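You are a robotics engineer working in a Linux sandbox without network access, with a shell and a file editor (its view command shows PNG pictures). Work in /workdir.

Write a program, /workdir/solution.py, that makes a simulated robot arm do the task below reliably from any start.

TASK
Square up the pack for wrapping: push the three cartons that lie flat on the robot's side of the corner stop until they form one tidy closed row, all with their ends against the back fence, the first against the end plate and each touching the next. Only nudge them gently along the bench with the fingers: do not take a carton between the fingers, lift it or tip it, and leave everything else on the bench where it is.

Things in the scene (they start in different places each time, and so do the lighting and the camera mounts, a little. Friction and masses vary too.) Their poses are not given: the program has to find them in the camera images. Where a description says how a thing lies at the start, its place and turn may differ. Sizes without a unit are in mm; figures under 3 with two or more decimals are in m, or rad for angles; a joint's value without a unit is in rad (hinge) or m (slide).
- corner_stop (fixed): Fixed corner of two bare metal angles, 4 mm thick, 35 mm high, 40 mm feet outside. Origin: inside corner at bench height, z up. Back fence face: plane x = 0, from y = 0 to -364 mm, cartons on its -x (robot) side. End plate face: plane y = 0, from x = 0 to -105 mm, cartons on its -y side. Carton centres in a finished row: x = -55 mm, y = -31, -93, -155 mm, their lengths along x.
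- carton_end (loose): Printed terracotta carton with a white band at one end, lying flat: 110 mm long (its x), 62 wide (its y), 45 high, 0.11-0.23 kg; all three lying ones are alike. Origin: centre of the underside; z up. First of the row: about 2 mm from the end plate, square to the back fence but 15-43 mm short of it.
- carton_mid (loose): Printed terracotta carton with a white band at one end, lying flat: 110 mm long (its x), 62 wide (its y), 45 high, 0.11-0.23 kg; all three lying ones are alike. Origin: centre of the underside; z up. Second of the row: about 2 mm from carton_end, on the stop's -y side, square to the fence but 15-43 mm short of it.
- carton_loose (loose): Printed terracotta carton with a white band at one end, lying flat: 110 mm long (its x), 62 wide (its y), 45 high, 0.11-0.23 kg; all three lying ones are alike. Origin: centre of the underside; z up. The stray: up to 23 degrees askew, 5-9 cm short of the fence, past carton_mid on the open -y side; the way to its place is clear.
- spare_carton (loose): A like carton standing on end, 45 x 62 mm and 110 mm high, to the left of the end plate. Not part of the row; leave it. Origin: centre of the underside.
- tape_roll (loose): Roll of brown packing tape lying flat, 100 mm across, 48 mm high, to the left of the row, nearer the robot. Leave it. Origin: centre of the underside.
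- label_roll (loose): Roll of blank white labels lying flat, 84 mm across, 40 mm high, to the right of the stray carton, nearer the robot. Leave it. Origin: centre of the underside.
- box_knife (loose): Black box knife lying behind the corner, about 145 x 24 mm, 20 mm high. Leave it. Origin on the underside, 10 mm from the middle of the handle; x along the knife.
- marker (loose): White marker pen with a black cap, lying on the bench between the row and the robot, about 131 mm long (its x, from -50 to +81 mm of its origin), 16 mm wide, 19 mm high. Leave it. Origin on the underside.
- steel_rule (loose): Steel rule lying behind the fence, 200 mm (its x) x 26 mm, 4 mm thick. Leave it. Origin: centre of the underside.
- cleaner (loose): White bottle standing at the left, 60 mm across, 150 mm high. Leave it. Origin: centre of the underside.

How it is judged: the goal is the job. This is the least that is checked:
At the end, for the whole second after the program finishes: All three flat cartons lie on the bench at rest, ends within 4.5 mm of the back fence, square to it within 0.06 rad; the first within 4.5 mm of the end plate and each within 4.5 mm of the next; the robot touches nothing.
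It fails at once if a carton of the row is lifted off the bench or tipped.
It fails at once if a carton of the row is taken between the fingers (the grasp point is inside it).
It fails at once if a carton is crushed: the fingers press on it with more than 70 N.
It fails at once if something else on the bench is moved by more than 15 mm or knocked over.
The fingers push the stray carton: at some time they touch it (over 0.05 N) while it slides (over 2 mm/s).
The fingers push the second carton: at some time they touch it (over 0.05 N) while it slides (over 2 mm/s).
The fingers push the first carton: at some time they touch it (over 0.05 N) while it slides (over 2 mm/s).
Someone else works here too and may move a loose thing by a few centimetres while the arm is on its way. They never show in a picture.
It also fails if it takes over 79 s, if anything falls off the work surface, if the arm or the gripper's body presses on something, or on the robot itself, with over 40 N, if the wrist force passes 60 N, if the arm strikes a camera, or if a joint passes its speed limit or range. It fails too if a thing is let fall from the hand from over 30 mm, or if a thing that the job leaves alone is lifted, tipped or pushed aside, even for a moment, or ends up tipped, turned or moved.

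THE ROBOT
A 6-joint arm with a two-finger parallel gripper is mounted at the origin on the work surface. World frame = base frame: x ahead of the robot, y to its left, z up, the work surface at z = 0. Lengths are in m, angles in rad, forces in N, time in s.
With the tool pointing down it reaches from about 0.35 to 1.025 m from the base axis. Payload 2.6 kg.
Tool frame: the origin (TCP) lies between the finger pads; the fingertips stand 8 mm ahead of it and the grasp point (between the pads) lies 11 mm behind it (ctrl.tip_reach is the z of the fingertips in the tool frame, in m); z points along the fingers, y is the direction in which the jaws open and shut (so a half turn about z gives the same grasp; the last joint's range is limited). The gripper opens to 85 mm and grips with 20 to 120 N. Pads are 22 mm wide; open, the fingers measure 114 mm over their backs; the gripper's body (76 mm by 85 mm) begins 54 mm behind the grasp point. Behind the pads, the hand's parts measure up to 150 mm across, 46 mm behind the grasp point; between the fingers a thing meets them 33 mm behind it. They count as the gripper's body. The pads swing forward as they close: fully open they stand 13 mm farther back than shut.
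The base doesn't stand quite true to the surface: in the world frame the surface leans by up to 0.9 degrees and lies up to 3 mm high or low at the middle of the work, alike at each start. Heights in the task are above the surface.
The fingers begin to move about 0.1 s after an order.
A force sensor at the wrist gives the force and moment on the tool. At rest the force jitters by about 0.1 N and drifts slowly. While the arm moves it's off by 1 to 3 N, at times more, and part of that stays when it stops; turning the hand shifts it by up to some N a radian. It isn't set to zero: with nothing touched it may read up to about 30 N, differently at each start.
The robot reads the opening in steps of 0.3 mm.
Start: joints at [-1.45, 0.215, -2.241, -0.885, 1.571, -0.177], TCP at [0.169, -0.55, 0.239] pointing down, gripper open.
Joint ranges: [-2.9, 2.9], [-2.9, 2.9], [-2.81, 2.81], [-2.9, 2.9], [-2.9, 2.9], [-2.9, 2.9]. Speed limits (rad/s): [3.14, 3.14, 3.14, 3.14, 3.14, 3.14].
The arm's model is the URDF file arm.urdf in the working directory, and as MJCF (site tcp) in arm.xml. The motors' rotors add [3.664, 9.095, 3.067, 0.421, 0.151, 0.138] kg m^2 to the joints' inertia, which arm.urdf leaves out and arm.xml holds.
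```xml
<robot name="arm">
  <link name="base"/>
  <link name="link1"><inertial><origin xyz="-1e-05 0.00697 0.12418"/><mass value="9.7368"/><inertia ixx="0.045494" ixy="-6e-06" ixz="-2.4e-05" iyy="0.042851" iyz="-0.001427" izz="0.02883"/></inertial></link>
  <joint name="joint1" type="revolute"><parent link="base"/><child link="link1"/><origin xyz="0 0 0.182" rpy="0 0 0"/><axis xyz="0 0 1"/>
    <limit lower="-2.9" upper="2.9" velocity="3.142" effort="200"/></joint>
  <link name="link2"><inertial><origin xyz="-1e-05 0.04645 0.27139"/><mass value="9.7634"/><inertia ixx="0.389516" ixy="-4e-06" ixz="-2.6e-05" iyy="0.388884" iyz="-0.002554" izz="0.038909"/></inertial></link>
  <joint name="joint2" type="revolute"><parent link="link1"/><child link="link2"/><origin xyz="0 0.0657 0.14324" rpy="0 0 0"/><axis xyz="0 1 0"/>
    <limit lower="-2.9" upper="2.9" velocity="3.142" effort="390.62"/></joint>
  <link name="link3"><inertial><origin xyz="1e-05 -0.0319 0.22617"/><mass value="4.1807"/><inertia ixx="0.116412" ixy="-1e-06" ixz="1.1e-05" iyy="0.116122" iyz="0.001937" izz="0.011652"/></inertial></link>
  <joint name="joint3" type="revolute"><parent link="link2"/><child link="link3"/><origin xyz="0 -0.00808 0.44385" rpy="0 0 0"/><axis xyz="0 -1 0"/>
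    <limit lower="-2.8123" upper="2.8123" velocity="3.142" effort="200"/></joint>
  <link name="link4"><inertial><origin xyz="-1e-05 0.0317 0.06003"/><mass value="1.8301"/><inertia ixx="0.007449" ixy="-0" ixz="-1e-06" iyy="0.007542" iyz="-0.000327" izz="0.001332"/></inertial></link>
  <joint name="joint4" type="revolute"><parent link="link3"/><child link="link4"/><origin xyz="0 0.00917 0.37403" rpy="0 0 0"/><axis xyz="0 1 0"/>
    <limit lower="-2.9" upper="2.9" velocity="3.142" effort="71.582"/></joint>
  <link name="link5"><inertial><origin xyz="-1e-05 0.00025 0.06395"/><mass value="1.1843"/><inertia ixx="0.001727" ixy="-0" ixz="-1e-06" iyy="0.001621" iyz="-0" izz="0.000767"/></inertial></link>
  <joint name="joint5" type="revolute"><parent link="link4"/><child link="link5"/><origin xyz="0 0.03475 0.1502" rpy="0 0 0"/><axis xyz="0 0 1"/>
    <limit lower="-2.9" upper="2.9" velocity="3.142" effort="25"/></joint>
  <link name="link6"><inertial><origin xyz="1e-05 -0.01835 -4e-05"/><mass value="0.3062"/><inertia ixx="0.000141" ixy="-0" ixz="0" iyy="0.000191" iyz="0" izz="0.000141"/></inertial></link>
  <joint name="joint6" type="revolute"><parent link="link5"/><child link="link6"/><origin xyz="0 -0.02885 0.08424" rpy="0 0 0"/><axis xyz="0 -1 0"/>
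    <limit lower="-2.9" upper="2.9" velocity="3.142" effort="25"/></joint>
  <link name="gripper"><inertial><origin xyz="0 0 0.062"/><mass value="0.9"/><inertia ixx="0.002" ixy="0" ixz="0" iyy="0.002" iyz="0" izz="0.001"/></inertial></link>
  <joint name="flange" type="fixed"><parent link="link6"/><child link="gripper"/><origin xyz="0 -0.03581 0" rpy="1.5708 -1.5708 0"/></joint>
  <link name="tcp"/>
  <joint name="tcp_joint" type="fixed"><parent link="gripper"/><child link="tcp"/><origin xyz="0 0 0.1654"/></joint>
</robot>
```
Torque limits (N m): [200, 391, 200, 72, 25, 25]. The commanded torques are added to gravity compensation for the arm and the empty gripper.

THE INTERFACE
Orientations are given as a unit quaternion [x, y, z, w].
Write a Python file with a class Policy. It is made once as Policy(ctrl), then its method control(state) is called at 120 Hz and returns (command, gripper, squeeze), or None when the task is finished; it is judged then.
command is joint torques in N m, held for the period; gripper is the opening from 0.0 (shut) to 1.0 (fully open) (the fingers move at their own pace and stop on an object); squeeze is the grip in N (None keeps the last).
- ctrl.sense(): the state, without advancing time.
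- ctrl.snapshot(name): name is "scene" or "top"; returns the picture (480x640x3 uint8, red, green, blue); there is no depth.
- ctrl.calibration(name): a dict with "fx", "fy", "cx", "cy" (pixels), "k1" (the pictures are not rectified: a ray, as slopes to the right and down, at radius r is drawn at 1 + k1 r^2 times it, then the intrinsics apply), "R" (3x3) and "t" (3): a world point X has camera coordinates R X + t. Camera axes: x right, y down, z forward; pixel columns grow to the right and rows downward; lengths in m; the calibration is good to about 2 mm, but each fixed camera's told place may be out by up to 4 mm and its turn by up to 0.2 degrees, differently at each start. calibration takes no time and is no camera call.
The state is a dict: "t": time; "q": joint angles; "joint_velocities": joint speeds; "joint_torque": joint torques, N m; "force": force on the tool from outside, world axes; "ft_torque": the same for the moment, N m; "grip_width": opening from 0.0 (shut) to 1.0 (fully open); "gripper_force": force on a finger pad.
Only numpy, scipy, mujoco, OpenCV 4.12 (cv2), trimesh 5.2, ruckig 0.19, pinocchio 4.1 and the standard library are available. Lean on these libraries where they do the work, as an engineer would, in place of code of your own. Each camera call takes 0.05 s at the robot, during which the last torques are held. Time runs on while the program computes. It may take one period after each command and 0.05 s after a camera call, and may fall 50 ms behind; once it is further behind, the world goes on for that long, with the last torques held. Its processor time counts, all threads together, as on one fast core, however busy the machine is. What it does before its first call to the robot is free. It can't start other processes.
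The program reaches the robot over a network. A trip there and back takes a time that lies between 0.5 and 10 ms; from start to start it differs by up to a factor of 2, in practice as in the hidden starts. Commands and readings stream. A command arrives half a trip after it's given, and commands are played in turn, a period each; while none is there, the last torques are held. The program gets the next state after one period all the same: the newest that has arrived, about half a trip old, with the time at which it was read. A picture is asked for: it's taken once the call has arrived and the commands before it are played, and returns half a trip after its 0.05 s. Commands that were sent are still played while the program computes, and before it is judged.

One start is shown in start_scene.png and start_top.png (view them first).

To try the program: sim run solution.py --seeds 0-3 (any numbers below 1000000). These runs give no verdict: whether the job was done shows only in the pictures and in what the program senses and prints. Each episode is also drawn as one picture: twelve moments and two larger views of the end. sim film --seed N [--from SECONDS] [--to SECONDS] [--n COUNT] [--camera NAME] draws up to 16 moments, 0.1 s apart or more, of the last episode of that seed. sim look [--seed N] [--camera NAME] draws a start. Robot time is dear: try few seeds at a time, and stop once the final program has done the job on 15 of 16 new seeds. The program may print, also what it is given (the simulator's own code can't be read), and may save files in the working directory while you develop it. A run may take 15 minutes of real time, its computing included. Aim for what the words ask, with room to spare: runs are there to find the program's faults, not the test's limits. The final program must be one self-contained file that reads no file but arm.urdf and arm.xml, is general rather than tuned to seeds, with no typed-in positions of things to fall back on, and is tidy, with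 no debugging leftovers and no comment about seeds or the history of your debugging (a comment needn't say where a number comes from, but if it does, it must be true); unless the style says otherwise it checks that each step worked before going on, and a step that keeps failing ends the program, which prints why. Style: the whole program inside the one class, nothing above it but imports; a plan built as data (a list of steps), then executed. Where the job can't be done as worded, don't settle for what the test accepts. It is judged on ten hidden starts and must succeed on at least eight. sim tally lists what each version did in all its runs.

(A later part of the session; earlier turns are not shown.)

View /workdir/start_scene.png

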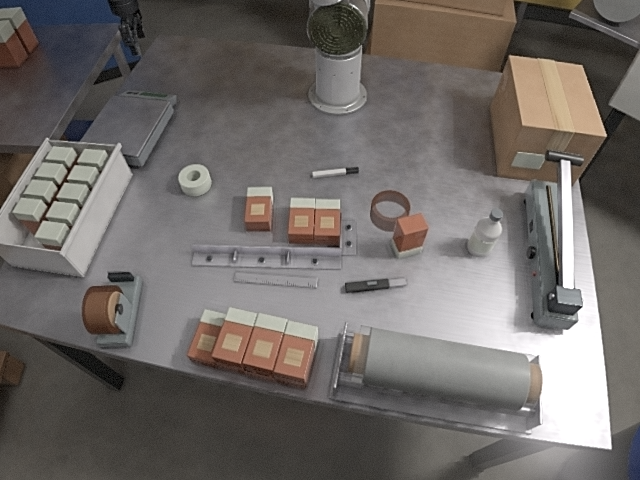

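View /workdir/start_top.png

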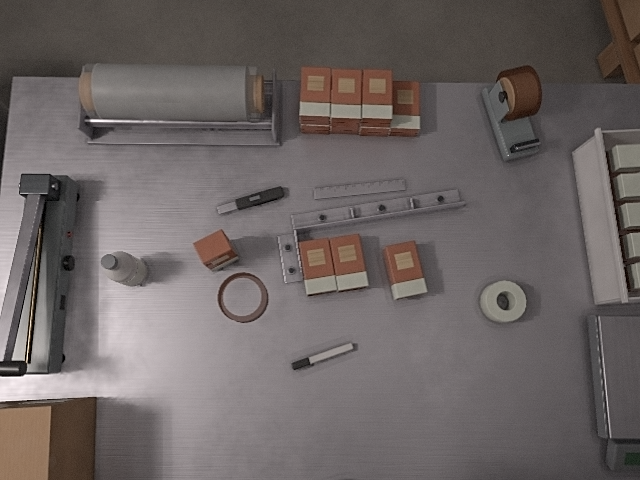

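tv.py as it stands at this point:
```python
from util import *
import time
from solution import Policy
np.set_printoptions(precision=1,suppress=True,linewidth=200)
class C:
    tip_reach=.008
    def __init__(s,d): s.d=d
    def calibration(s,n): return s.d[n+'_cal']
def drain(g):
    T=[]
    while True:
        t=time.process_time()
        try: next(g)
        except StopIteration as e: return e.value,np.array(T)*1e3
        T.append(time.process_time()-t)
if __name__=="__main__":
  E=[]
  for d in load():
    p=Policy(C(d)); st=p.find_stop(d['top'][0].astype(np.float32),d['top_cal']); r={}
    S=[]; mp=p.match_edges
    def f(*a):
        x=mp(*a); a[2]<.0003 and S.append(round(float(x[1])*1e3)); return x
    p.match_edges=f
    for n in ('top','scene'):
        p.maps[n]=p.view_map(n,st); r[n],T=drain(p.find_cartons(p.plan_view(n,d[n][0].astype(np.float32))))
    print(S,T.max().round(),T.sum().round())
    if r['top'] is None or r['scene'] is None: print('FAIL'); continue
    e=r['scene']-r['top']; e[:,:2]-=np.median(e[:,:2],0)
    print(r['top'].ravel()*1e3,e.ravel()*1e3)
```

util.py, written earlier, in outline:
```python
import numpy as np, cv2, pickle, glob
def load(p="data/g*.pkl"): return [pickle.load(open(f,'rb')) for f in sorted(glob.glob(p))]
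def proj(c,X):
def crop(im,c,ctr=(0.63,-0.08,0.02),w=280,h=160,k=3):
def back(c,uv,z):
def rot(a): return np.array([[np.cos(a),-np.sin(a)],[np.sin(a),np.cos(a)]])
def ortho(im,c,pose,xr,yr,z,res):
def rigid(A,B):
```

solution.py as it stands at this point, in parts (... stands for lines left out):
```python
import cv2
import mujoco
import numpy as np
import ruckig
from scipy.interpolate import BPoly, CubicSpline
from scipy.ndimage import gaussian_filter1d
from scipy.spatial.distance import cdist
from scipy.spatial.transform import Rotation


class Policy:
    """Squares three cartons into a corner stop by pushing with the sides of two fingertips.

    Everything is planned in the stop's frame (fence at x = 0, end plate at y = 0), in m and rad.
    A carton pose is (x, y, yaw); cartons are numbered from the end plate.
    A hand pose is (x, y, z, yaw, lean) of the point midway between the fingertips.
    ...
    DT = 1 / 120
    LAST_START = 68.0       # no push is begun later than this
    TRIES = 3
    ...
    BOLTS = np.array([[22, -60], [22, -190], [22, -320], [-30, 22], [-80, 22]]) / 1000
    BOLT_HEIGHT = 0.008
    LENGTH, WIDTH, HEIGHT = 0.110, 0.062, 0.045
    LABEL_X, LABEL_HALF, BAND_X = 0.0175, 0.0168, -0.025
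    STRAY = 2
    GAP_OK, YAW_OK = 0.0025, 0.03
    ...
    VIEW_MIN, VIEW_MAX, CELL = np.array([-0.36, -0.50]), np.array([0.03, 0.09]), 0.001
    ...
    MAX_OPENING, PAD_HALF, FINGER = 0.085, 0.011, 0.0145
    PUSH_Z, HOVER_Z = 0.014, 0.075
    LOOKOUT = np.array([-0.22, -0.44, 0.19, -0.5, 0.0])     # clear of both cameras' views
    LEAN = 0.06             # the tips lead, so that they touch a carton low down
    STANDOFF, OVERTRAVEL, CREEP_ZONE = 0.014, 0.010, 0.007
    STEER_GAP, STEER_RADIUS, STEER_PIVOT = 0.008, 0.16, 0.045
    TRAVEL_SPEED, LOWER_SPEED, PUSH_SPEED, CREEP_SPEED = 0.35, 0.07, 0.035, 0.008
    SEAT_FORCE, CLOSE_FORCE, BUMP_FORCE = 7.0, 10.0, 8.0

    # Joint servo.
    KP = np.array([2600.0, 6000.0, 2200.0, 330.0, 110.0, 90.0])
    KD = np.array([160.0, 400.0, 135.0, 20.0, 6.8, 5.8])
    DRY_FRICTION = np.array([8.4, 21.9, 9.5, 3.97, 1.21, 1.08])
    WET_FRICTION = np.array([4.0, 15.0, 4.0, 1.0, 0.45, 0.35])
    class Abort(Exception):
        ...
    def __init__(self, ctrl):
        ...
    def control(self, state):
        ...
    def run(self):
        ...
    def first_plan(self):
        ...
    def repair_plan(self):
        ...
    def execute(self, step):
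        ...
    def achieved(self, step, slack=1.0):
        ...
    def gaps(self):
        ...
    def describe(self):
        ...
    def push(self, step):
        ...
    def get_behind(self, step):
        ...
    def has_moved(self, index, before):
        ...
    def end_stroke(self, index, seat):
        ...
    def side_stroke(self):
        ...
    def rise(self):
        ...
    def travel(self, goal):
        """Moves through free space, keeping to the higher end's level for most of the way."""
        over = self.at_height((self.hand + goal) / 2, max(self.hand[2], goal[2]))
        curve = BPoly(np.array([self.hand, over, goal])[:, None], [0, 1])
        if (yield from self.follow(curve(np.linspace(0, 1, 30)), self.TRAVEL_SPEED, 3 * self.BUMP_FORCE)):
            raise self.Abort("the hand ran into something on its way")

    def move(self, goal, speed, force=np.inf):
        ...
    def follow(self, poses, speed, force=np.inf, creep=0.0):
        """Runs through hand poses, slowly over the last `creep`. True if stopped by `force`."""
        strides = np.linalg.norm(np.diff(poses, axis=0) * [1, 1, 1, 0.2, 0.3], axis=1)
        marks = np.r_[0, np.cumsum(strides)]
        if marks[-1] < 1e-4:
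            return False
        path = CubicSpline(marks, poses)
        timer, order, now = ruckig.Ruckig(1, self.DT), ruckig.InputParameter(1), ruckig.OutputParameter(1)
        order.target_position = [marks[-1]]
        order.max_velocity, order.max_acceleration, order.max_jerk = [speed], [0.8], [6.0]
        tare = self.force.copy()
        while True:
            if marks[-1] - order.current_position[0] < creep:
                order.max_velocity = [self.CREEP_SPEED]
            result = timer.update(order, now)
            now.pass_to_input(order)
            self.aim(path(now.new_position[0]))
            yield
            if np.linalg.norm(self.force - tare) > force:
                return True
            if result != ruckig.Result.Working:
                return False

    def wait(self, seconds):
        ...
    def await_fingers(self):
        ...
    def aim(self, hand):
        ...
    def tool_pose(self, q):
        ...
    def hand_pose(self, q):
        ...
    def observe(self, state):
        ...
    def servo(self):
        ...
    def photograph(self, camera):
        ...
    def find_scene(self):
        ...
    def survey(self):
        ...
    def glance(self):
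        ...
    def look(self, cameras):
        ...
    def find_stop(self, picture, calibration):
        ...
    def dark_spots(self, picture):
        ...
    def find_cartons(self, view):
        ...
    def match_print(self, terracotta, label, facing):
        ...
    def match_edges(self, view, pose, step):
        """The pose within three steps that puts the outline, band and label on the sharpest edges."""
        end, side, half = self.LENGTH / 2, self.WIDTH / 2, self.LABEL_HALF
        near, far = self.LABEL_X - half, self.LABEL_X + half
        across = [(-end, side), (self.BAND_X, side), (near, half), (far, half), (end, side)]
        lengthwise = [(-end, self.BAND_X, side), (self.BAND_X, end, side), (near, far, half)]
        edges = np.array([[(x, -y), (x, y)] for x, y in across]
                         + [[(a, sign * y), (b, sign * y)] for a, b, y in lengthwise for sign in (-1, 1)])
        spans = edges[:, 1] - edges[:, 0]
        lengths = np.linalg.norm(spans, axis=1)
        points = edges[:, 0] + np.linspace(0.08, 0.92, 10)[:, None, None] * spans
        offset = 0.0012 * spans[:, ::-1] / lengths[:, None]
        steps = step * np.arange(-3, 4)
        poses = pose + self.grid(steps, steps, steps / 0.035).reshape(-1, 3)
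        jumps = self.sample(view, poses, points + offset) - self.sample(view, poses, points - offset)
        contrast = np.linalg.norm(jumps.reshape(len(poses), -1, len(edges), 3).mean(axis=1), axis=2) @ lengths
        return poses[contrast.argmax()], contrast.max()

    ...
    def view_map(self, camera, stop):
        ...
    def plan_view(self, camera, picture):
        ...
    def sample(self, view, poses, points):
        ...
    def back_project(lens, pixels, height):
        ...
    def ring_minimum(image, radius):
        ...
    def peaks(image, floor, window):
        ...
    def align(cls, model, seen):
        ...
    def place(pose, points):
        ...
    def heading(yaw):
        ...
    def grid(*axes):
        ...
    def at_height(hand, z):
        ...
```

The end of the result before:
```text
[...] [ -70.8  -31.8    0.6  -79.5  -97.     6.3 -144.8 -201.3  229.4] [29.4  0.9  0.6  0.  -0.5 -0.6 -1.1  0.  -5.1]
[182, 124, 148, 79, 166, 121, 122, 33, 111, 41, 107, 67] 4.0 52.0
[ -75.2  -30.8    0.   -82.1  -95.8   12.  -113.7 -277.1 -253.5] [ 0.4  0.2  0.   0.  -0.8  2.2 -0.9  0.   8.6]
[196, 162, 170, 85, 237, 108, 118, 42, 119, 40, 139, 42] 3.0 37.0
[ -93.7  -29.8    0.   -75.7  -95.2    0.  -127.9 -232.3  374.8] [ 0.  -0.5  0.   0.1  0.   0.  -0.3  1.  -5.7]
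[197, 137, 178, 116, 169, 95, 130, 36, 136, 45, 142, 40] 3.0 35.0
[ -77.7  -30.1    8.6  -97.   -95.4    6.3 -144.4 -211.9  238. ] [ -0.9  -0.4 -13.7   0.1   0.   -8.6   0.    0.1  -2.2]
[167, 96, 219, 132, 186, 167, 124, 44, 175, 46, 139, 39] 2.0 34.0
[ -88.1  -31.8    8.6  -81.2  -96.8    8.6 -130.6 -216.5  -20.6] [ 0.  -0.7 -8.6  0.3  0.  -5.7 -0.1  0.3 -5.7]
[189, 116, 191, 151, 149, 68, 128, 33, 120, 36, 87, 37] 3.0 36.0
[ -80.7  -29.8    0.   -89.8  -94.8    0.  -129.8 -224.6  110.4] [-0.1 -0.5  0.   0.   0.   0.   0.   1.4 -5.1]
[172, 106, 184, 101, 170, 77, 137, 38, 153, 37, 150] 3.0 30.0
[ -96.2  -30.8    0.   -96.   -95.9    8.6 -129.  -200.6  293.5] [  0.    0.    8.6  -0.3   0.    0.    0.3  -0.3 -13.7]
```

```bash
cd /workdir; python - <<'E'
s=open('solution.py').read()
s=s.replace('''axis=1), axis=2) @ lengths
        return poses[contrast.argmax()], contrast.max()''','''axis=1), axis=2)
        best = np.argmax(np.sqrt(contrast) @ lengths)
        return poses[best], gmean(contrast[best] + 0.01)''').replace("import Rotation\n","import Rotation\nfrom scipy.stats import gmean\n")
s=s.replace('''"""The pose within three steps that puts the outline, band and label on the sharpest edges."""''','''"""The pose within three steps that best puts outline, band and label on edges, and their contrast."""''')
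open('solution.py','w').write(s)
E
OMP_NUM_THREADS=1 python tv.py
```

```text
[246, 82, 292, 239, 321, 133, 167, 60, 207, 55, 200, 47] 3.0 37.0
[ -87.2  -31.     5.7  -73.1  -96.2    0.  -133.5 -243.6   49.2] [  0.3  -0.4 -11.4   0.    0.    0.   -1.2   0.3  -5.7]
[281, 155, 279, 96, 289, 172, 133, 69, 148, 44, 153, 44] 3.0 39.0
[ -80.8  -32.7    0.   -73.1  -97.4    5.1 -128.7 -216.5 -110.4] [ 0.   1.1  0.6  0.1  0.   2.9 -0.  -1.7 31.4]
[254, 95, 353, 159, 276, 153, 222, 156, 135, 52, 126, 35] 3.0 40.0
[ -73.5  -32.7  -11.4  -94.5  -95.4   14.3 -138.  -264.8  -61.2] [ 0.4  0.  11.4  0.  -0.4 20.  -0.5  0.3 20. ]
[264, 176, 273, 120, 217, 88, 219, 59, 203, 68, 226, 56] 2.0 35.0
[ -83.3  -31.4    9.2  -85.6  -96.7    8.6 -122.8 -219.1  363.4] [ 0.   0.4  5.7  0.3  0.   5.7 -0.6 -1.  -8. ]
[306, 243, 266, 99, 328, 204, 169, 51, 162, 62, 195] 3.0 31.0
[ -93.5  -31.7    8.6  -71.2  -96.8    0.  -120.6 -258.1  235.2] [  0.   -2.7 -28.    0.1   0.    0.   -1.5   0.6 -16.5]
[274, 187, 212, 93, 247, 111, 160, 65, 169, 68, 147, 122] 2.0 35.0
[ -70.8  -31.8    0.6  -79.6  -97.     6.3 -144.8 -201.3  229.4] [ 0.   1.  -3.5  0.5 -0.3 -6.3 -0.7  0.  -5.1]
[332, 151, 263, 103, 297, 144, 219, 58, 205, 75, 189, 91] 3.0 36.0
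[ -75.2  -30.8    0.   -82.3  -95.6    6.3 -113.7 -277.1 -259.3] [ 0.2  0.   0.   0.  -0.9  2.2 -0.9  0.1  8.6]
[335, 238, 273, 97, 414, 183, 229, 67, 222, 61, 259, 63] 3.0 38.0
[ -93.5  -29.8    5.7  -75.7  -95.2    0.  -128.1 -232.1  374.8] [ -0.3  -0.5  -5.7   0.    0.    0.    0.    1.  -11.4]
[342, 152, 313, 128, 252, 93, 248, 67, 256, 89, 253, 69] 3.0 38.0
[ -77.7  -30.1    8.6  -97.   -95.4    6.3 -144.4 -211.7  235.2] [ -0.7  -0.1 -19.4   0.2   0.3 -14.3   0.    0.    0.6]
[286, 88, 394, 183, 321, 191, 234, 66, 279, 76, 172, 66] 3.0 39.0
[ -88.3  -31.8    8.6  -81.2  -96.8    8.6 -130.6 -216.4  -26.3] [ 0.  -0.7 -8.6  0.   0.   0.  -0.3  0.3  0. ]
[342, 144, 305, 145, 238, 95, 234, 60, 199, 66, 164, 58] 3.0 40.0
[ -80.7  -29.8    0.   -89.8  -94.8    0.  -129.6 -224.6  110.4] [  0.1  -0.3  -8.6  -0.2   0.    0.    0.    1.6 -19.4]
[291, 161, 298, 116, 260, 103, 226, 62, 271, 67, 249] 2.0 30.0
[ -96.2  -30.8    0.   -96.   -95.7    8.6 -129.  -200.3  293.5] [  0.    0.4   8.6  -0.4   0.    0.    0.2  -0.4 -13.7]
```

```bash
cd /workdir; sed -i 's/slack=1.5/slack=2.0/' solution.py; cat > wrap.txt <<'E'

import pickle
Base=Policy
class Policy(Base):
    def __init__(s,c):
        super().__init__(c); s.L=[]; s.P=[]
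    def control(s,st):
        r=super().control(st)
        if s.hand is not None:
            s.L.append(np.r_[st['t'],s.hand,st['q'],st['force'],s.force,st['grip_width'],r[0] if r else np.zeros(6)])
        if r is None:
            tag=f"{abs(s.ctrl.calibration('top')['t'][0]):.6f}"; print('tag',tag)
            pickle.dump(dict(L=np.array(s.L),P=s.P,stop=s.stop,maps=s.maps,top_cal=s.ctrl.calibration('top'),scene_cal=s.ctrl.calibration('scene')),open(f'data/r{tag}.pkl','wb'))
        return r
    def photograph(s,cam):
        p=yield from super().photograph(cam); s.P.append((s.state['t'],cam,p.astype(np.uint8))); return p
    def look(s,cams):
        r=yield from super().look(cams)
        if not r: print(f"  {s.state['t']:.1f} look failed",cams)
        return r
    def execute(s,step):
        if s.state['t']<2: print('start',s.describe())
        yield from super().execute(step); print(f"{s.state['t']:.1f}",step,s.last,s.describe())
    def follow(s,poses,speed,force=np.inf,creep=0.):
        r=yield from super().follow(poses,speed,force,creep)
        if creep: s.last=(r,(s.hand_pose(s.state['q'])[:2]*1e3).round(1).tolist())
        return r
E
cat > pl.py <<'E'
from util import *
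import sys
from solution import Policy
d=pickle.load(open(f'data/r{sys.argv[1]}.pkl','rb')); L=d['L']; p=Policy(type('C',(),{'tip_reach':.008})); p.stop=d['stop']
if len(sys.argv)>2: L=L[(L[:,0]>float(sys.argv[2]))&(L[:,0]<float(sys.argv[3]))]
H=np.array([p.hand_pose(q) for q in L[:,6:12]]); e=(H-np.r_[L[:1,1:6],L[:-1,1:6]])*1e3
plot(L[:,0],[('xyz',H[:,:3]),('err mm',e[:,:3]),('err mrad',e[:,3:]),('F',L[:,12:15]-L[0,12:15]),('Ff',L[:,15:18]-L[0,12:15]),('u',L[:,19:22]),('u',L[:,22:25])],H=190)
E
cat solution.py wrap.txt > dbg.py; sim run dbg.py --seeds 0
```

```text
seed 0: ran (41.98 s, 0.07 s of it while the program computed)
  peaks (forces smoothed over 0.04 s; joint_speed as a share of its limit): {'wrist_N': 10.97, 'joint_speed': 0.52}
  printed:
    start fence gaps [20.2 27.3 58.7] mm, side gaps [ -0.2   3.  119.3] mm, yaws [ 0.     0.012 -0.259] rad
    9.3 ('steer', 2) (False, [-129.4, -293.9]) fence gaps [19.8 27.3  9.3] mm, side gaps [ -0.5   4.1 134.1] mm, yaws [0.001 0.015 0.001] rad
    15.8 ('seat', 1) (True, [-120.1, -96.7]) fence gaps [19.8 -0.6  9.1] mm, side gaps [ -0.6   3.9 135.8] mm, yaws [0.    0.    0.021] rad
    21.6 ('seat', 0) (True, [-120.4, -30.8]) fence gaps [-0.5 -0.9  9.3] mm, side gaps [  1.1   3.  134.3] mm, yaws [-0.002 -0.001  0.006] rad
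    32.2 ('close', 2) (True, [-64.2, -197.1]) fence gaps [-0.5 -0.2  8.7] mm, side gaps [-0.7  0.9  0.1] mm, yaws [-0.02   0.001 -0.005] rad
    38.5 ('seat', 2) (True, [-119.9, -155.5]) fence gaps [-0.5 -0.3 -0.8] mm, side gaps [-0.7  1.  -0. ] mm, yaws [-0.02   0.008  0.   ] rad
    Row squared up: fence gaps [-0.7 -0.5 -1.1] mm, side gaps [-0.3  0.5 -0.1] mm, yaws [-0.005  0.001  0.009] rad
    tag 0.070021
seed 0 drawn, picture: /workdir/pics/film_14_0.png
1 run
```

```bash
cd /workdir; python pl.py 0.070021
```

View /workdir/pics/p.png

View /workdir/pics/film_14_0.png

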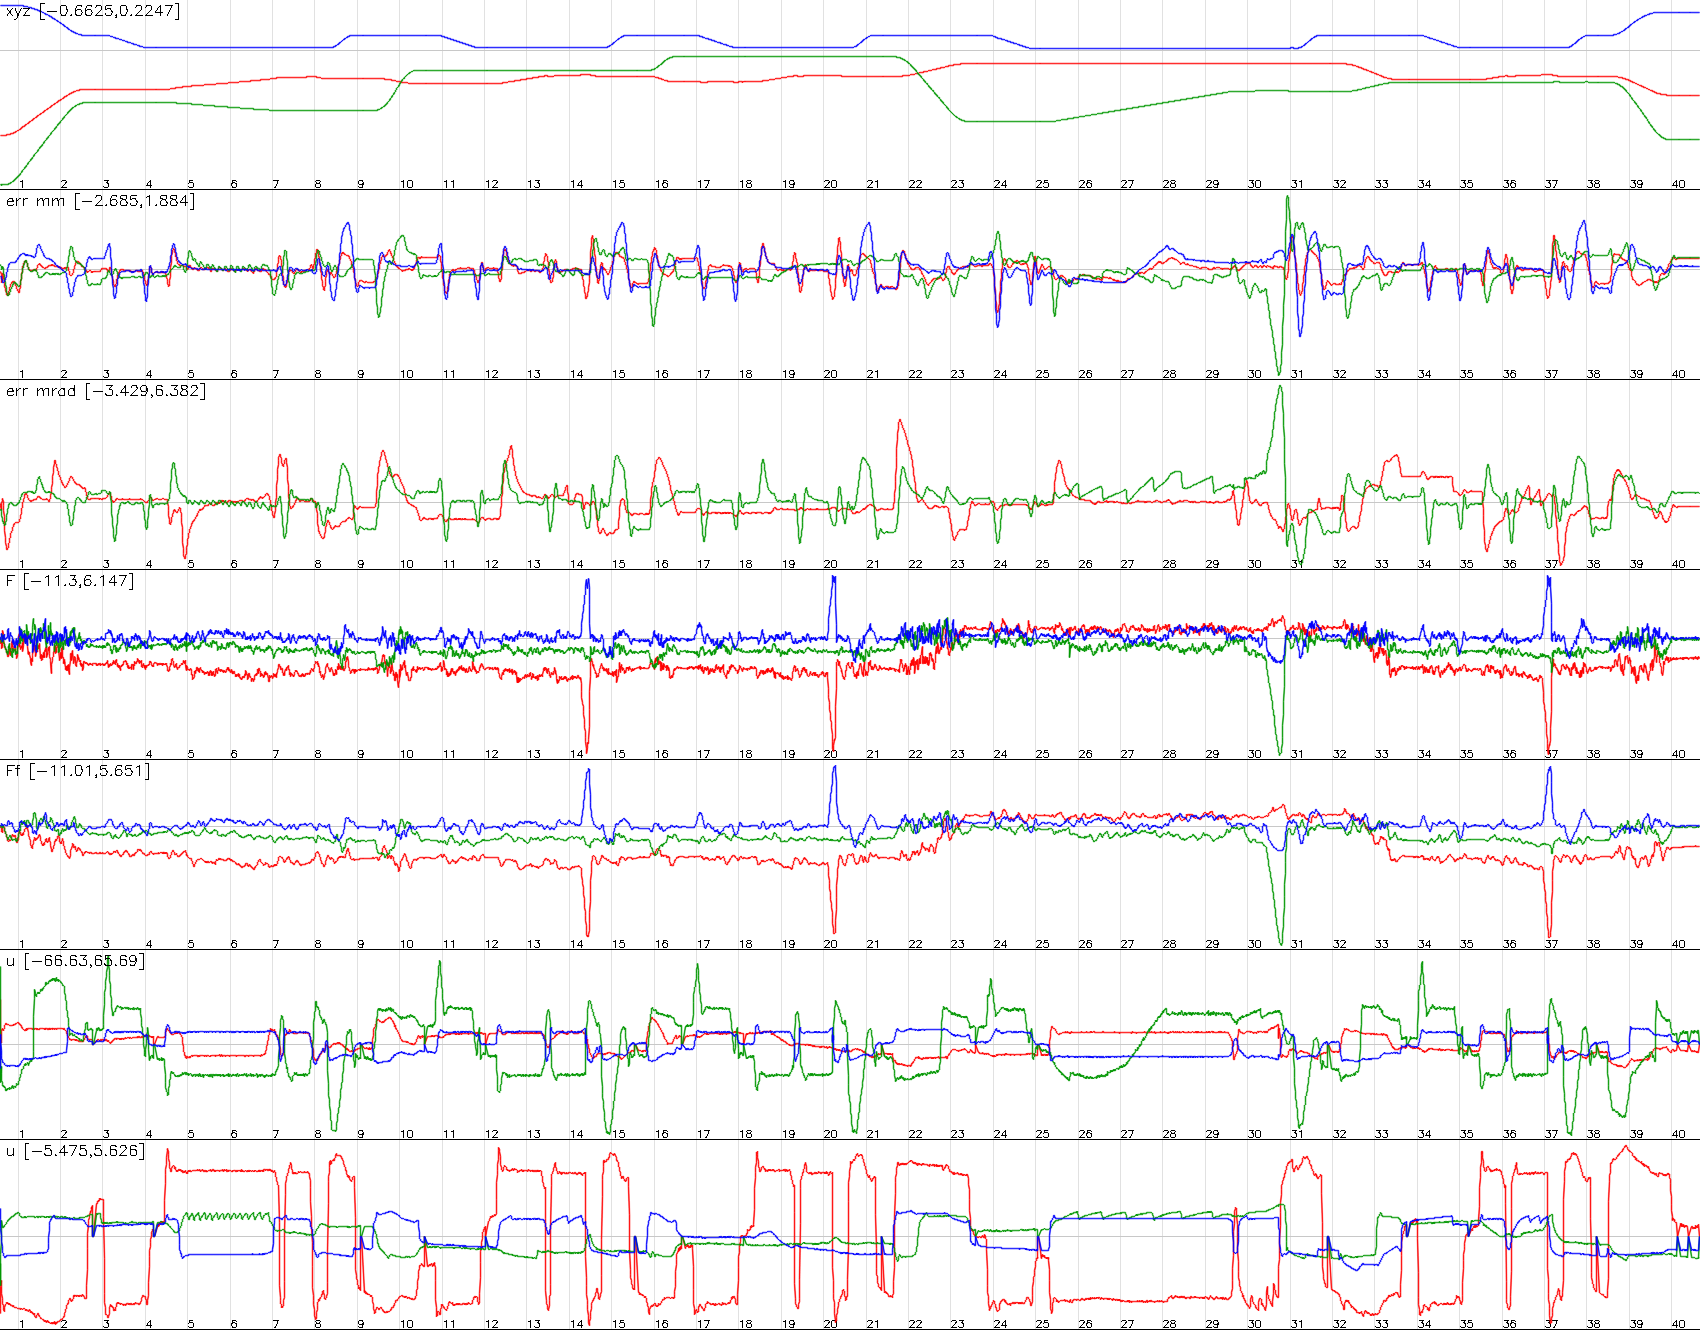

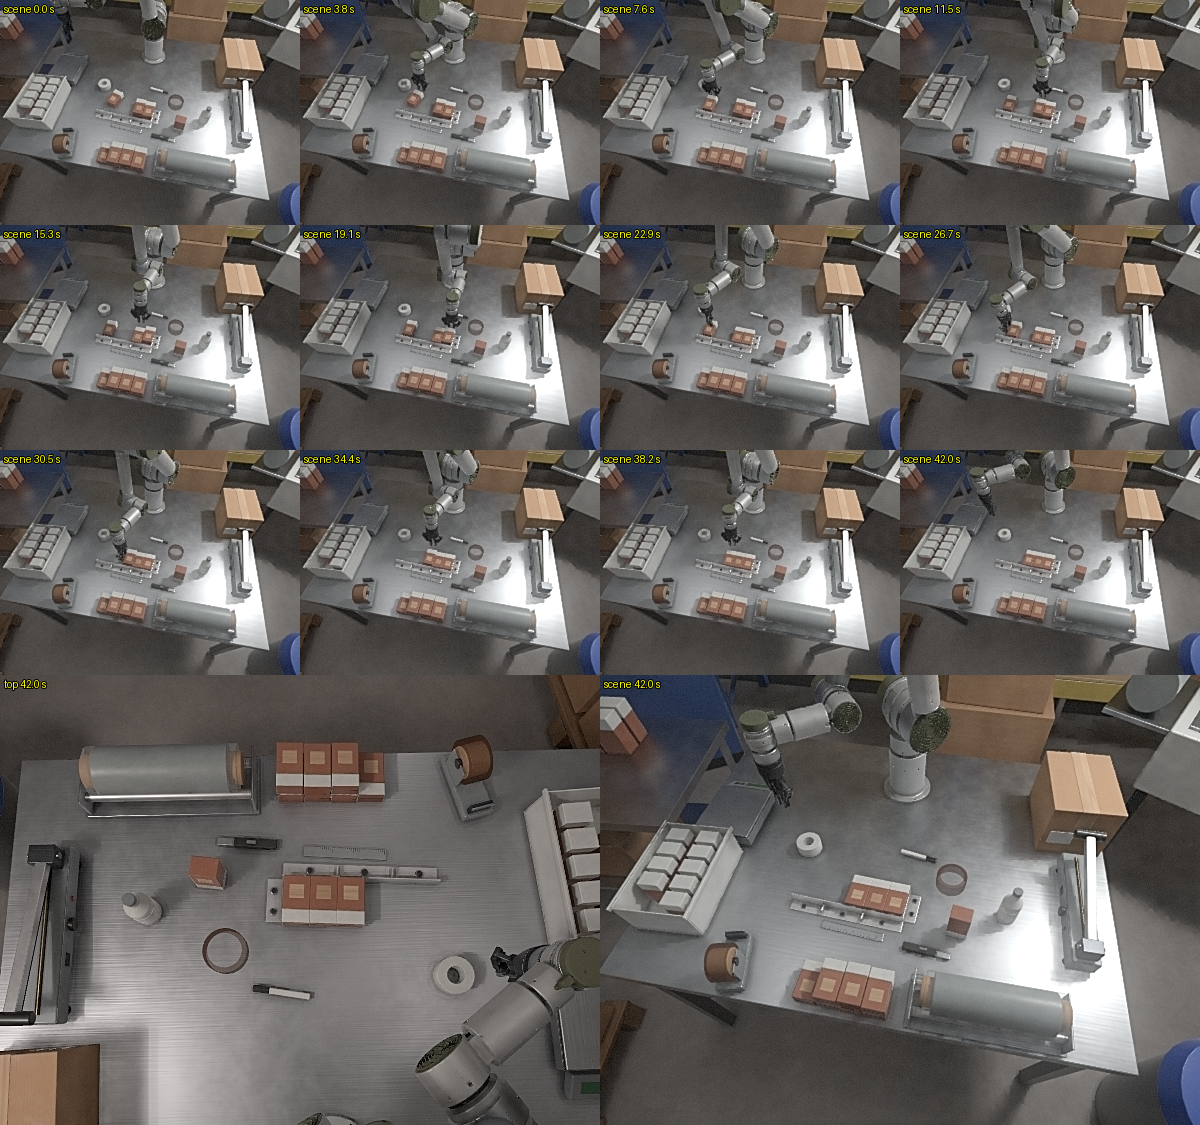

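```bash
cd /workdir; python - <<'E'
s=open('solution.py').read()
a=s.index("        order.target_position = [marks[-1]]"); b=s.index("    def wait(")
s=s[:a]+'''        order.max_acceleration, order.max_jerk = [0.8], [6.0]
        legs = [(marks[-1], self.CREEP_SPEED if creep else speed, 0.0)]
        if 0 < creep < marks[-1] - 0.002:
            legs.insert(0, (marks[-1] - creep, speed, self.CREEP_SPEED))
        tare = self.force.copy()
        for end, top_speed, end_speed in legs:
            order.target_position, order.max_velocity, order.target_velocity = [end], [top_speed], [end_speed]
            result = ruckig.Result.Working
            while result == ruckig.Result.Working:
                result = timer.update(order, now)
                now.pass_to_input(order)
                self.aim(path(now.new_position[0]))
                yield
                if np.linalg.norm(self.force - tare) > force:
                    return True
        return False

'''+s[b:]
s=s.replace("= 7.0, 10.0, 8.0","= 6.0, 8.0, 6.0").replace("3 * self.BUMP_FORCE","4 * self.BUMP_FORCE")
open('solution.py','w').write(s)
E
cat > diff.py <<'E'
from util import *
import sys,os
fs=sorted(glob.glob('data/r*.pkl'),key=os.path.getmtime)[-int(sys.argv[1]):]; R=[]
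for f in fs:
    d=pickle.load(open(f,'rb')); T=[p for t,c,p in d['P'] if c=='top']
    a,b=[x[130:420,60:570] for x in (T[0],T[-1])]
    r=np.hstack([a,b,np.clip(cv2.absdiff(a,b)*3.,0,255).astype(np.uint8)]); cv2.putText(r,f,(5,15),0,.5,(255,255,0)); R.append(r)
cv2.imwrite('pics/d.png',np.vstack(R)[...,::-1])
E
cat solution.py wrap.txt > dbg.py; sim run dbg.py --seeds 1-5; python diff.py 5
```

View /workdir/pics/d.png

```text
seed 1: ran (35.6 s, 0.06 s of it while the program computed)
  peaks (forces smoothed over 0.04 s; joint_speed as a share of its limit): {'wrist_N': 8.49, 'joint_speed': 0.52}
  printed:
    start fence gaps [33.3 26.  75.5] mm, side gaps [ 0.9  2.9 57.7] mm, yaws [ 0.009  0.009 -0.026] rad
    9.4 ('steer', 2) (False, [-128.9, -216.4]) fence gaps [33.3 26.   7.3] mm, side gaps [ 1.2  2.6 55. ] mm, yaws [0.    0.009 0.   ] rad
    16.1 ('seat', 0) (True, [-120.4, -32.3]) fence gaps [-0.6 25.8  7.2] mm, side gaps [ 1.6  1.  56.9] mm, yaws [-0.014  0.026  0.014] rad
    22.2 ('seat', 1) (True, [-119.9, -95.7]) fence gaps [-0.6 -1.3  7.5] mm, side gaps [ 1.4  3.4 54.7] mm, yaws [-0.009  0.     0.014] rad
    29.7 ('close', 2) (True, [-62.8, -201.4]) fence gaps [-0.6 -1.3  7.3] mm, side gaps [ 1.2 -2.7  0.3] mm, yaws [ 0.    -0.009  0.009] rad
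    Carton 2 has moved by [ 0.03  -0.002 -0.009].
    Carton 2 has moved by [-0.03   0.    -0.008].
    Carton 2 has moved by [ 0.031 -0.     0.008].
    Carton 2 has moved by [-0.031  0.    -0.008].
    Giving up: could not get the fingers in place for step ('seat', 2)
    tag 0.091835
seed 2: ran (38.35 s, 0.06 s of it while the program computed)
  peaks (forces smoothed over 0.04 s; joint_speed as a share of its limit): {'wrist_N': 27.05, 'joint_speed': 0.7}
  printed:
    start fence gaps [25.7 34.8 74.6] mm, side gaps [-1.2  3.  67.6] mm, yaws [0.   0.   0.11] rad
    9.5 ('steer', 2) (False, [-128.9, -218.3]) fence gaps [25.6 35.   3.5] mm, side gaps [-0.9  2.9 59.1] mm, yaws [-0.009 -0.006  0.006] rad
    15.5 ('seat', 1) (True, [-124.7, -94.9]) fence gaps [25.5 -0.2  3.6] mm, side gaps [-1.2  2.9 59.4] mm, yaws [-0.009  0.     0.006] rad
    21.1 ('seat', 0) (True, [-124.6, -30.7]) fence gaps [-0.2 -0.2  3.6] mm, side gaps [ 1.9  0.2 59. ] mm, yaws [-0.007 -0.001  0.006] rad
    29.2 ('close', 2) (True, [-58.7, -197.4]) fence gaps [-0.2 -0.2  3.8] mm, side gaps [-1.8  1.  -0.3] mm, yaws [-0.024  0.     0.   ] rad
    34.9 ('seat', 2) (True, [-124.8, -154.0]) fence gaps [-0.4 -0.2 -0.2] mm, side gaps [-1.7  0.9 -0.5] mm, yaws [-0.019  0.     0.   ] rad
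    Row squared up: fence gaps [-0.7 -0.1 -0.1] mm, side gaps [-1.8  0.4 -0.2] mm, yaws [-0.005  0.004  0.006] rad
    tag 0.116954
seed 3: ran (40.85 s, 0.06 s of it while the program computed)
  peaks (forces smoothed over 0.04 s; joint_speed as a share of its limit): {'wrist_N': 8.87, 'joint_speed': 0.53}
  printed:
    start fence gaps [38.5 20.5 72.9] mm, side gaps [-1.2  3.5 74.9] mm, yaws [0.006 0.003 0.375] rad
    10.5 ('steer', 2) (False, [-130.3, -204.7]) fence gaps [38.4 20.4  7.5] mm, side gaps [-0.6  2.9 46.3] mm, yaws [0.    0.009 0.006] rad
    17.2 ('seat', 0) (True, [-120.7, -30.9]) fence gaps [-2.2 20.2  7.5] mm, side gaps [ 0.7  1.5 46.4] mm, yaws [-0.003  0.001  0.015] rad
    23.1 ('seat', 1) (True, [-120.8, -95.1]) fence gaps [-2.2 -2.   7.5] mm, side gaps [ 1.7  0.3 46.6] mm, yaws [0.    0.009 0.009] rad
    31.1 ('close', 2) (True, [-62.9, -194.0]) fence gaps [-2.2 -1.8  7.7] mm, side gaps [-0.8 -2.4  2. ] mm, yaws [0.    0.    0.006] rad
    37.4 ('seat', 2) (True, [-120.8, -153.8]) fence gaps [-2.2 -1.8 -1.8] mm, side gaps [-0.8  0.  -0.3] mm, yaws [0.    0.    0.009] rad
    Row squared up: fence gaps [-1.9 -1.9 -2. ] mm, side gaps [-1.2  0.4 -0.2] mm, yaws [0.    0.    0.013] rad
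    tag 0.071234
seed 4: ran (41.27 s, 0.06 s of it while the program computed)
  peaks (forces smoothed over 0.04 s; joint_speed as a share of its limit): {'wrist_N': 8.62, 'joint_speed': 0.51}
  printed:
    start fence gaps [25.8 18.3 73.7] mm, side gaps [ 1.3  3.1 57. ] mm, yaws [ 0.     0.005 -0.11 ] rad
    9.6 ('steer', 2) (False, [-129.0, -222.2]) fence gaps [25.7 18.  11.2] mm, side gaps [ 0.7  3.7 63. ] mm, yaws [0.001 0.008 0.009] rad
    16.4 ('seat', 0) (True, [-117.6, -31.5]) fence gaps [-0.2 17.8 11. ] mm, side gaps [ 0.9  2.  64.8] mm, yaws [0.    0.014 0.009] rad
    22.6 ('seat', 1) (True, [-117.2, -96.3]) fence gaps [-0.1 -0.6 10.8] mm, side gaps [ 0.7  3.8 63.3] mm, yaws [-0.009  0.009  0.009] rad
    30.9 ('close', 2) (True, [-65.6, -196.2]) fence gaps [ 0.  -0.4 10.7] mm, side gaps [-1.  -0.1  0.6] mm, yaws [-0.004  0.     0.009] rad
    37.8 ('seat', 2) (True, [-116.9, -154.7]) fence gaps [ 0.2 -0.7 -0.8] mm, side gaps [-1.   3.2 -0.7] mm, yaws [-0.004  0.     0.014] rad
    Row squared up: fence gaps [-0.5 -0.9 -0.8] mm, side gaps [-0.7 -0.5  2.4] mm, yaws [ 0.006 -0.006  0.   ] rad
    tag 0.023957
seed 5: ran (40.81 s, 0.06 s of it while the program computed)
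  peaks (forces smoothed over 0.04 s; joint_speed as a share of its limit): {'wrist_N': 8.6, 'joint_speed': 0.51}
  printed:
    start fence gaps [41.2 41.  74. ] mm, side gaps [-0.2  2.9 42.4] mm, yaws [0.    0.009 0.294] rad
    10.4 ('steer', 2) (False, [-129.6, -180.4]) fence gaps [41.2 41.4  8.8] mm, side gaps [-0.5  3.2 23.1] mm, yaws [0.009 0.009 0.   ] rad
    17.2 ('seat', 0) (True, [-120.4, -30.9]) fence gaps [-0.2 41.2  8.8] mm, side gaps [ 1.7  0.  24.1] mm, yaws [-0.014  0.021  0.   ] rad
    23.7 ('seat', 1) (True, [-120.1, -95.1]) fence gaps [-0.  -0.3  8.6] mm, side gaps [ 0.1  3.1 22.6] mm, yaws [0.009 0.    0.   ] rad
    30.9 ('close', 2) (True, [-63.3, -195.4]) fence gaps [-0.  -0.3  8.8] mm, side gaps [-0.9  0.4 -0.7] mm, yaws [0.006 0.014 0.   ] rad
    37.4 ('seat', 2) (True, [-119.8, -154.6]) fence gaps [-0.2 -0.5 -0.6] mm, side gaps [-0.9  0.6  0. ] mm, yaws [0.003 0.011 0.006] rad
    Row squared up: fence gaps [-0.4 -0.7 -0.8] mm, side gaps [-0.5  0.6 -0. ] mm, yaws [-0.008  0.     0.001] rad
    tag 0.119034
seed 1 drawn, picture: /workdir/pics/film_19_1.png
seed 2 drawn, picture: /workdir/pics/film_19_2.png
seed 3 drawn, picture: /workdir/pics/film_19_3.png
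seed 4 drawn, picture: /workdir/pics/film_19_4.png
seed 5 drawn, picture: /workdir/pics/film_19_5.png
5 run
```

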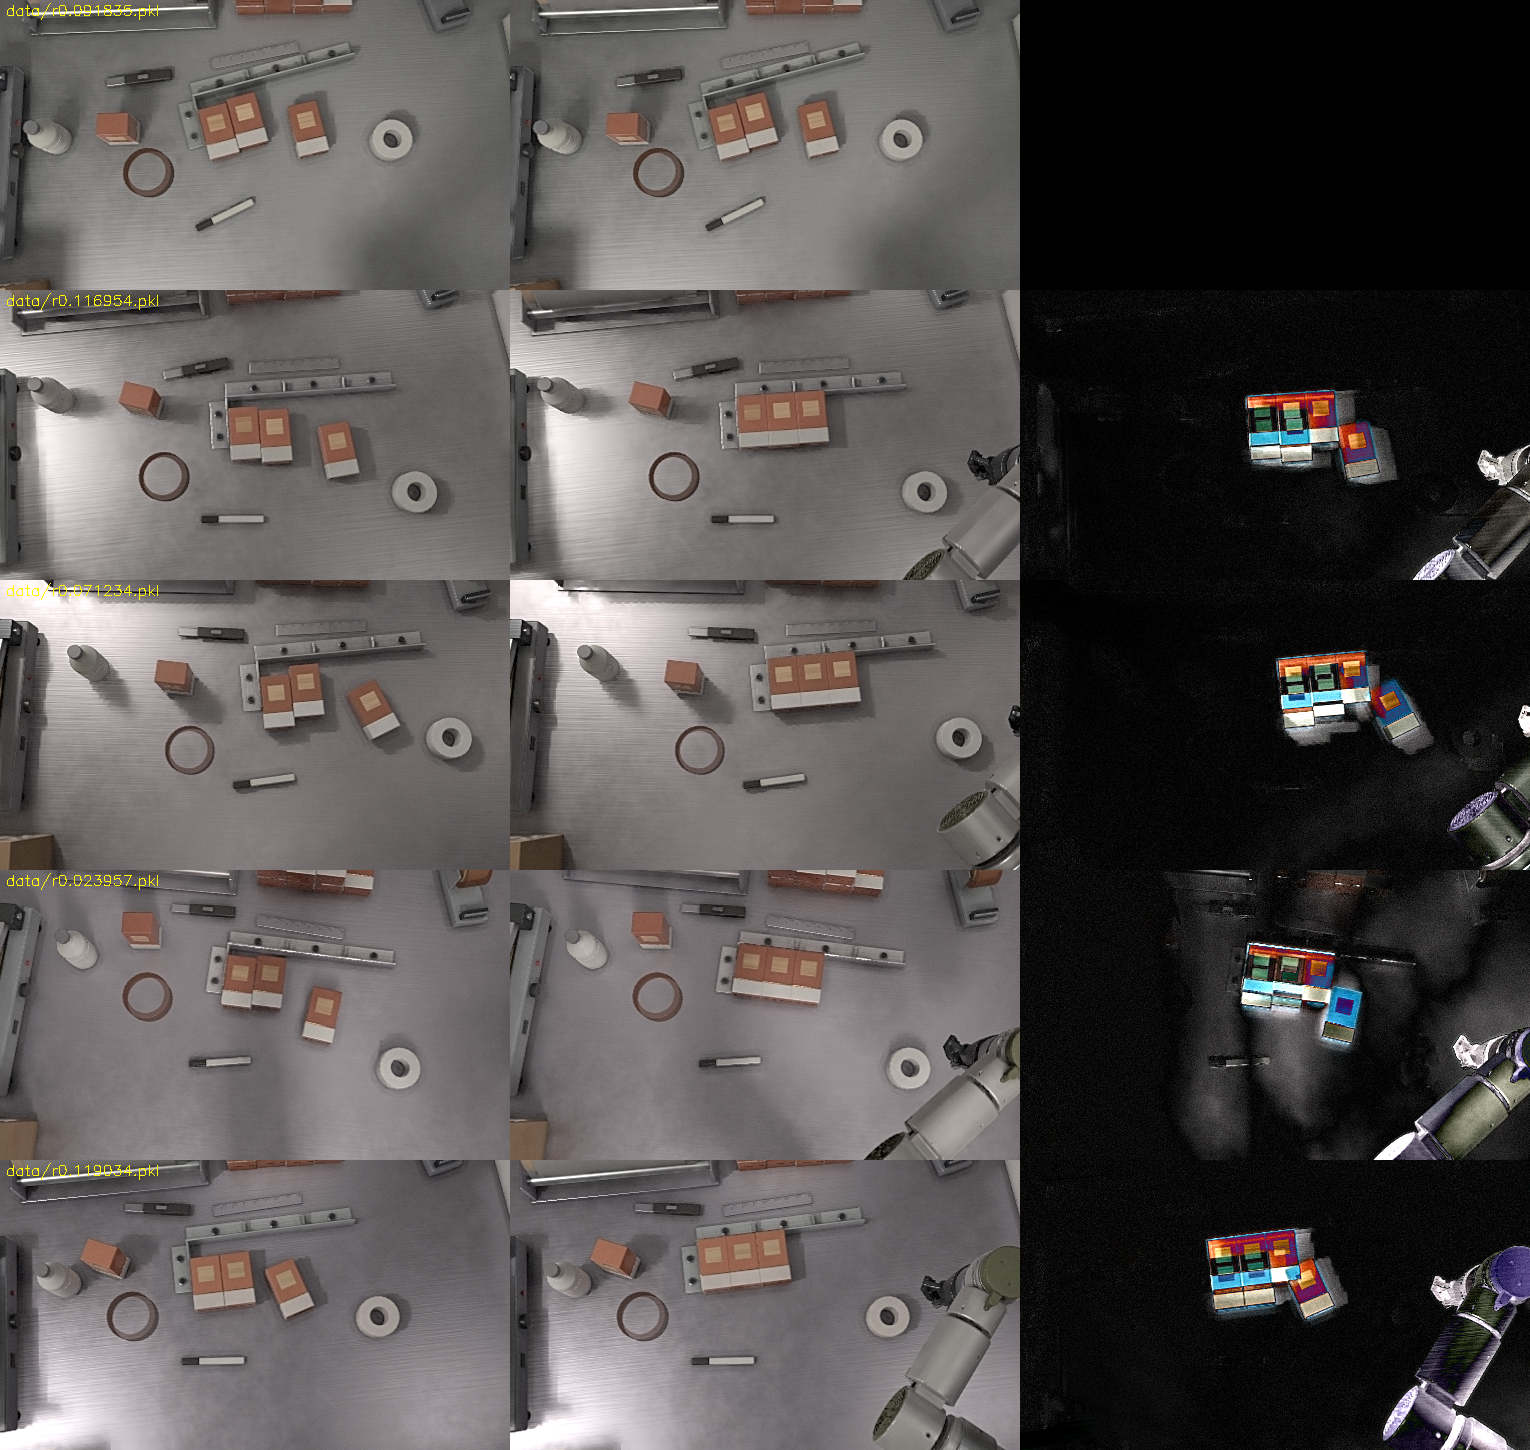

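```bash
cd /workdir; python pl.py 0.116954; python - <<'E'
from util import *
R=[]
for tag in ('0.091835','0.023957'):
    d=pickle.load(open(f'data/r{tag}.pkl','rb'))
    R.append(np.hstack([cv2.resize(cv2.remap(p,d['maps'][c],None,cv2.INTER_LINEAR)[::-1,::-1][:200,60:310],None,fx=2,fy=2) for t,c,p in d['P'][-3:]]))
cv2.imwrite('pics/z.png',np.vstack(R)[...,::-1])
E
```

View /workdir/pics/p.png

View /workdir/pics/z.png

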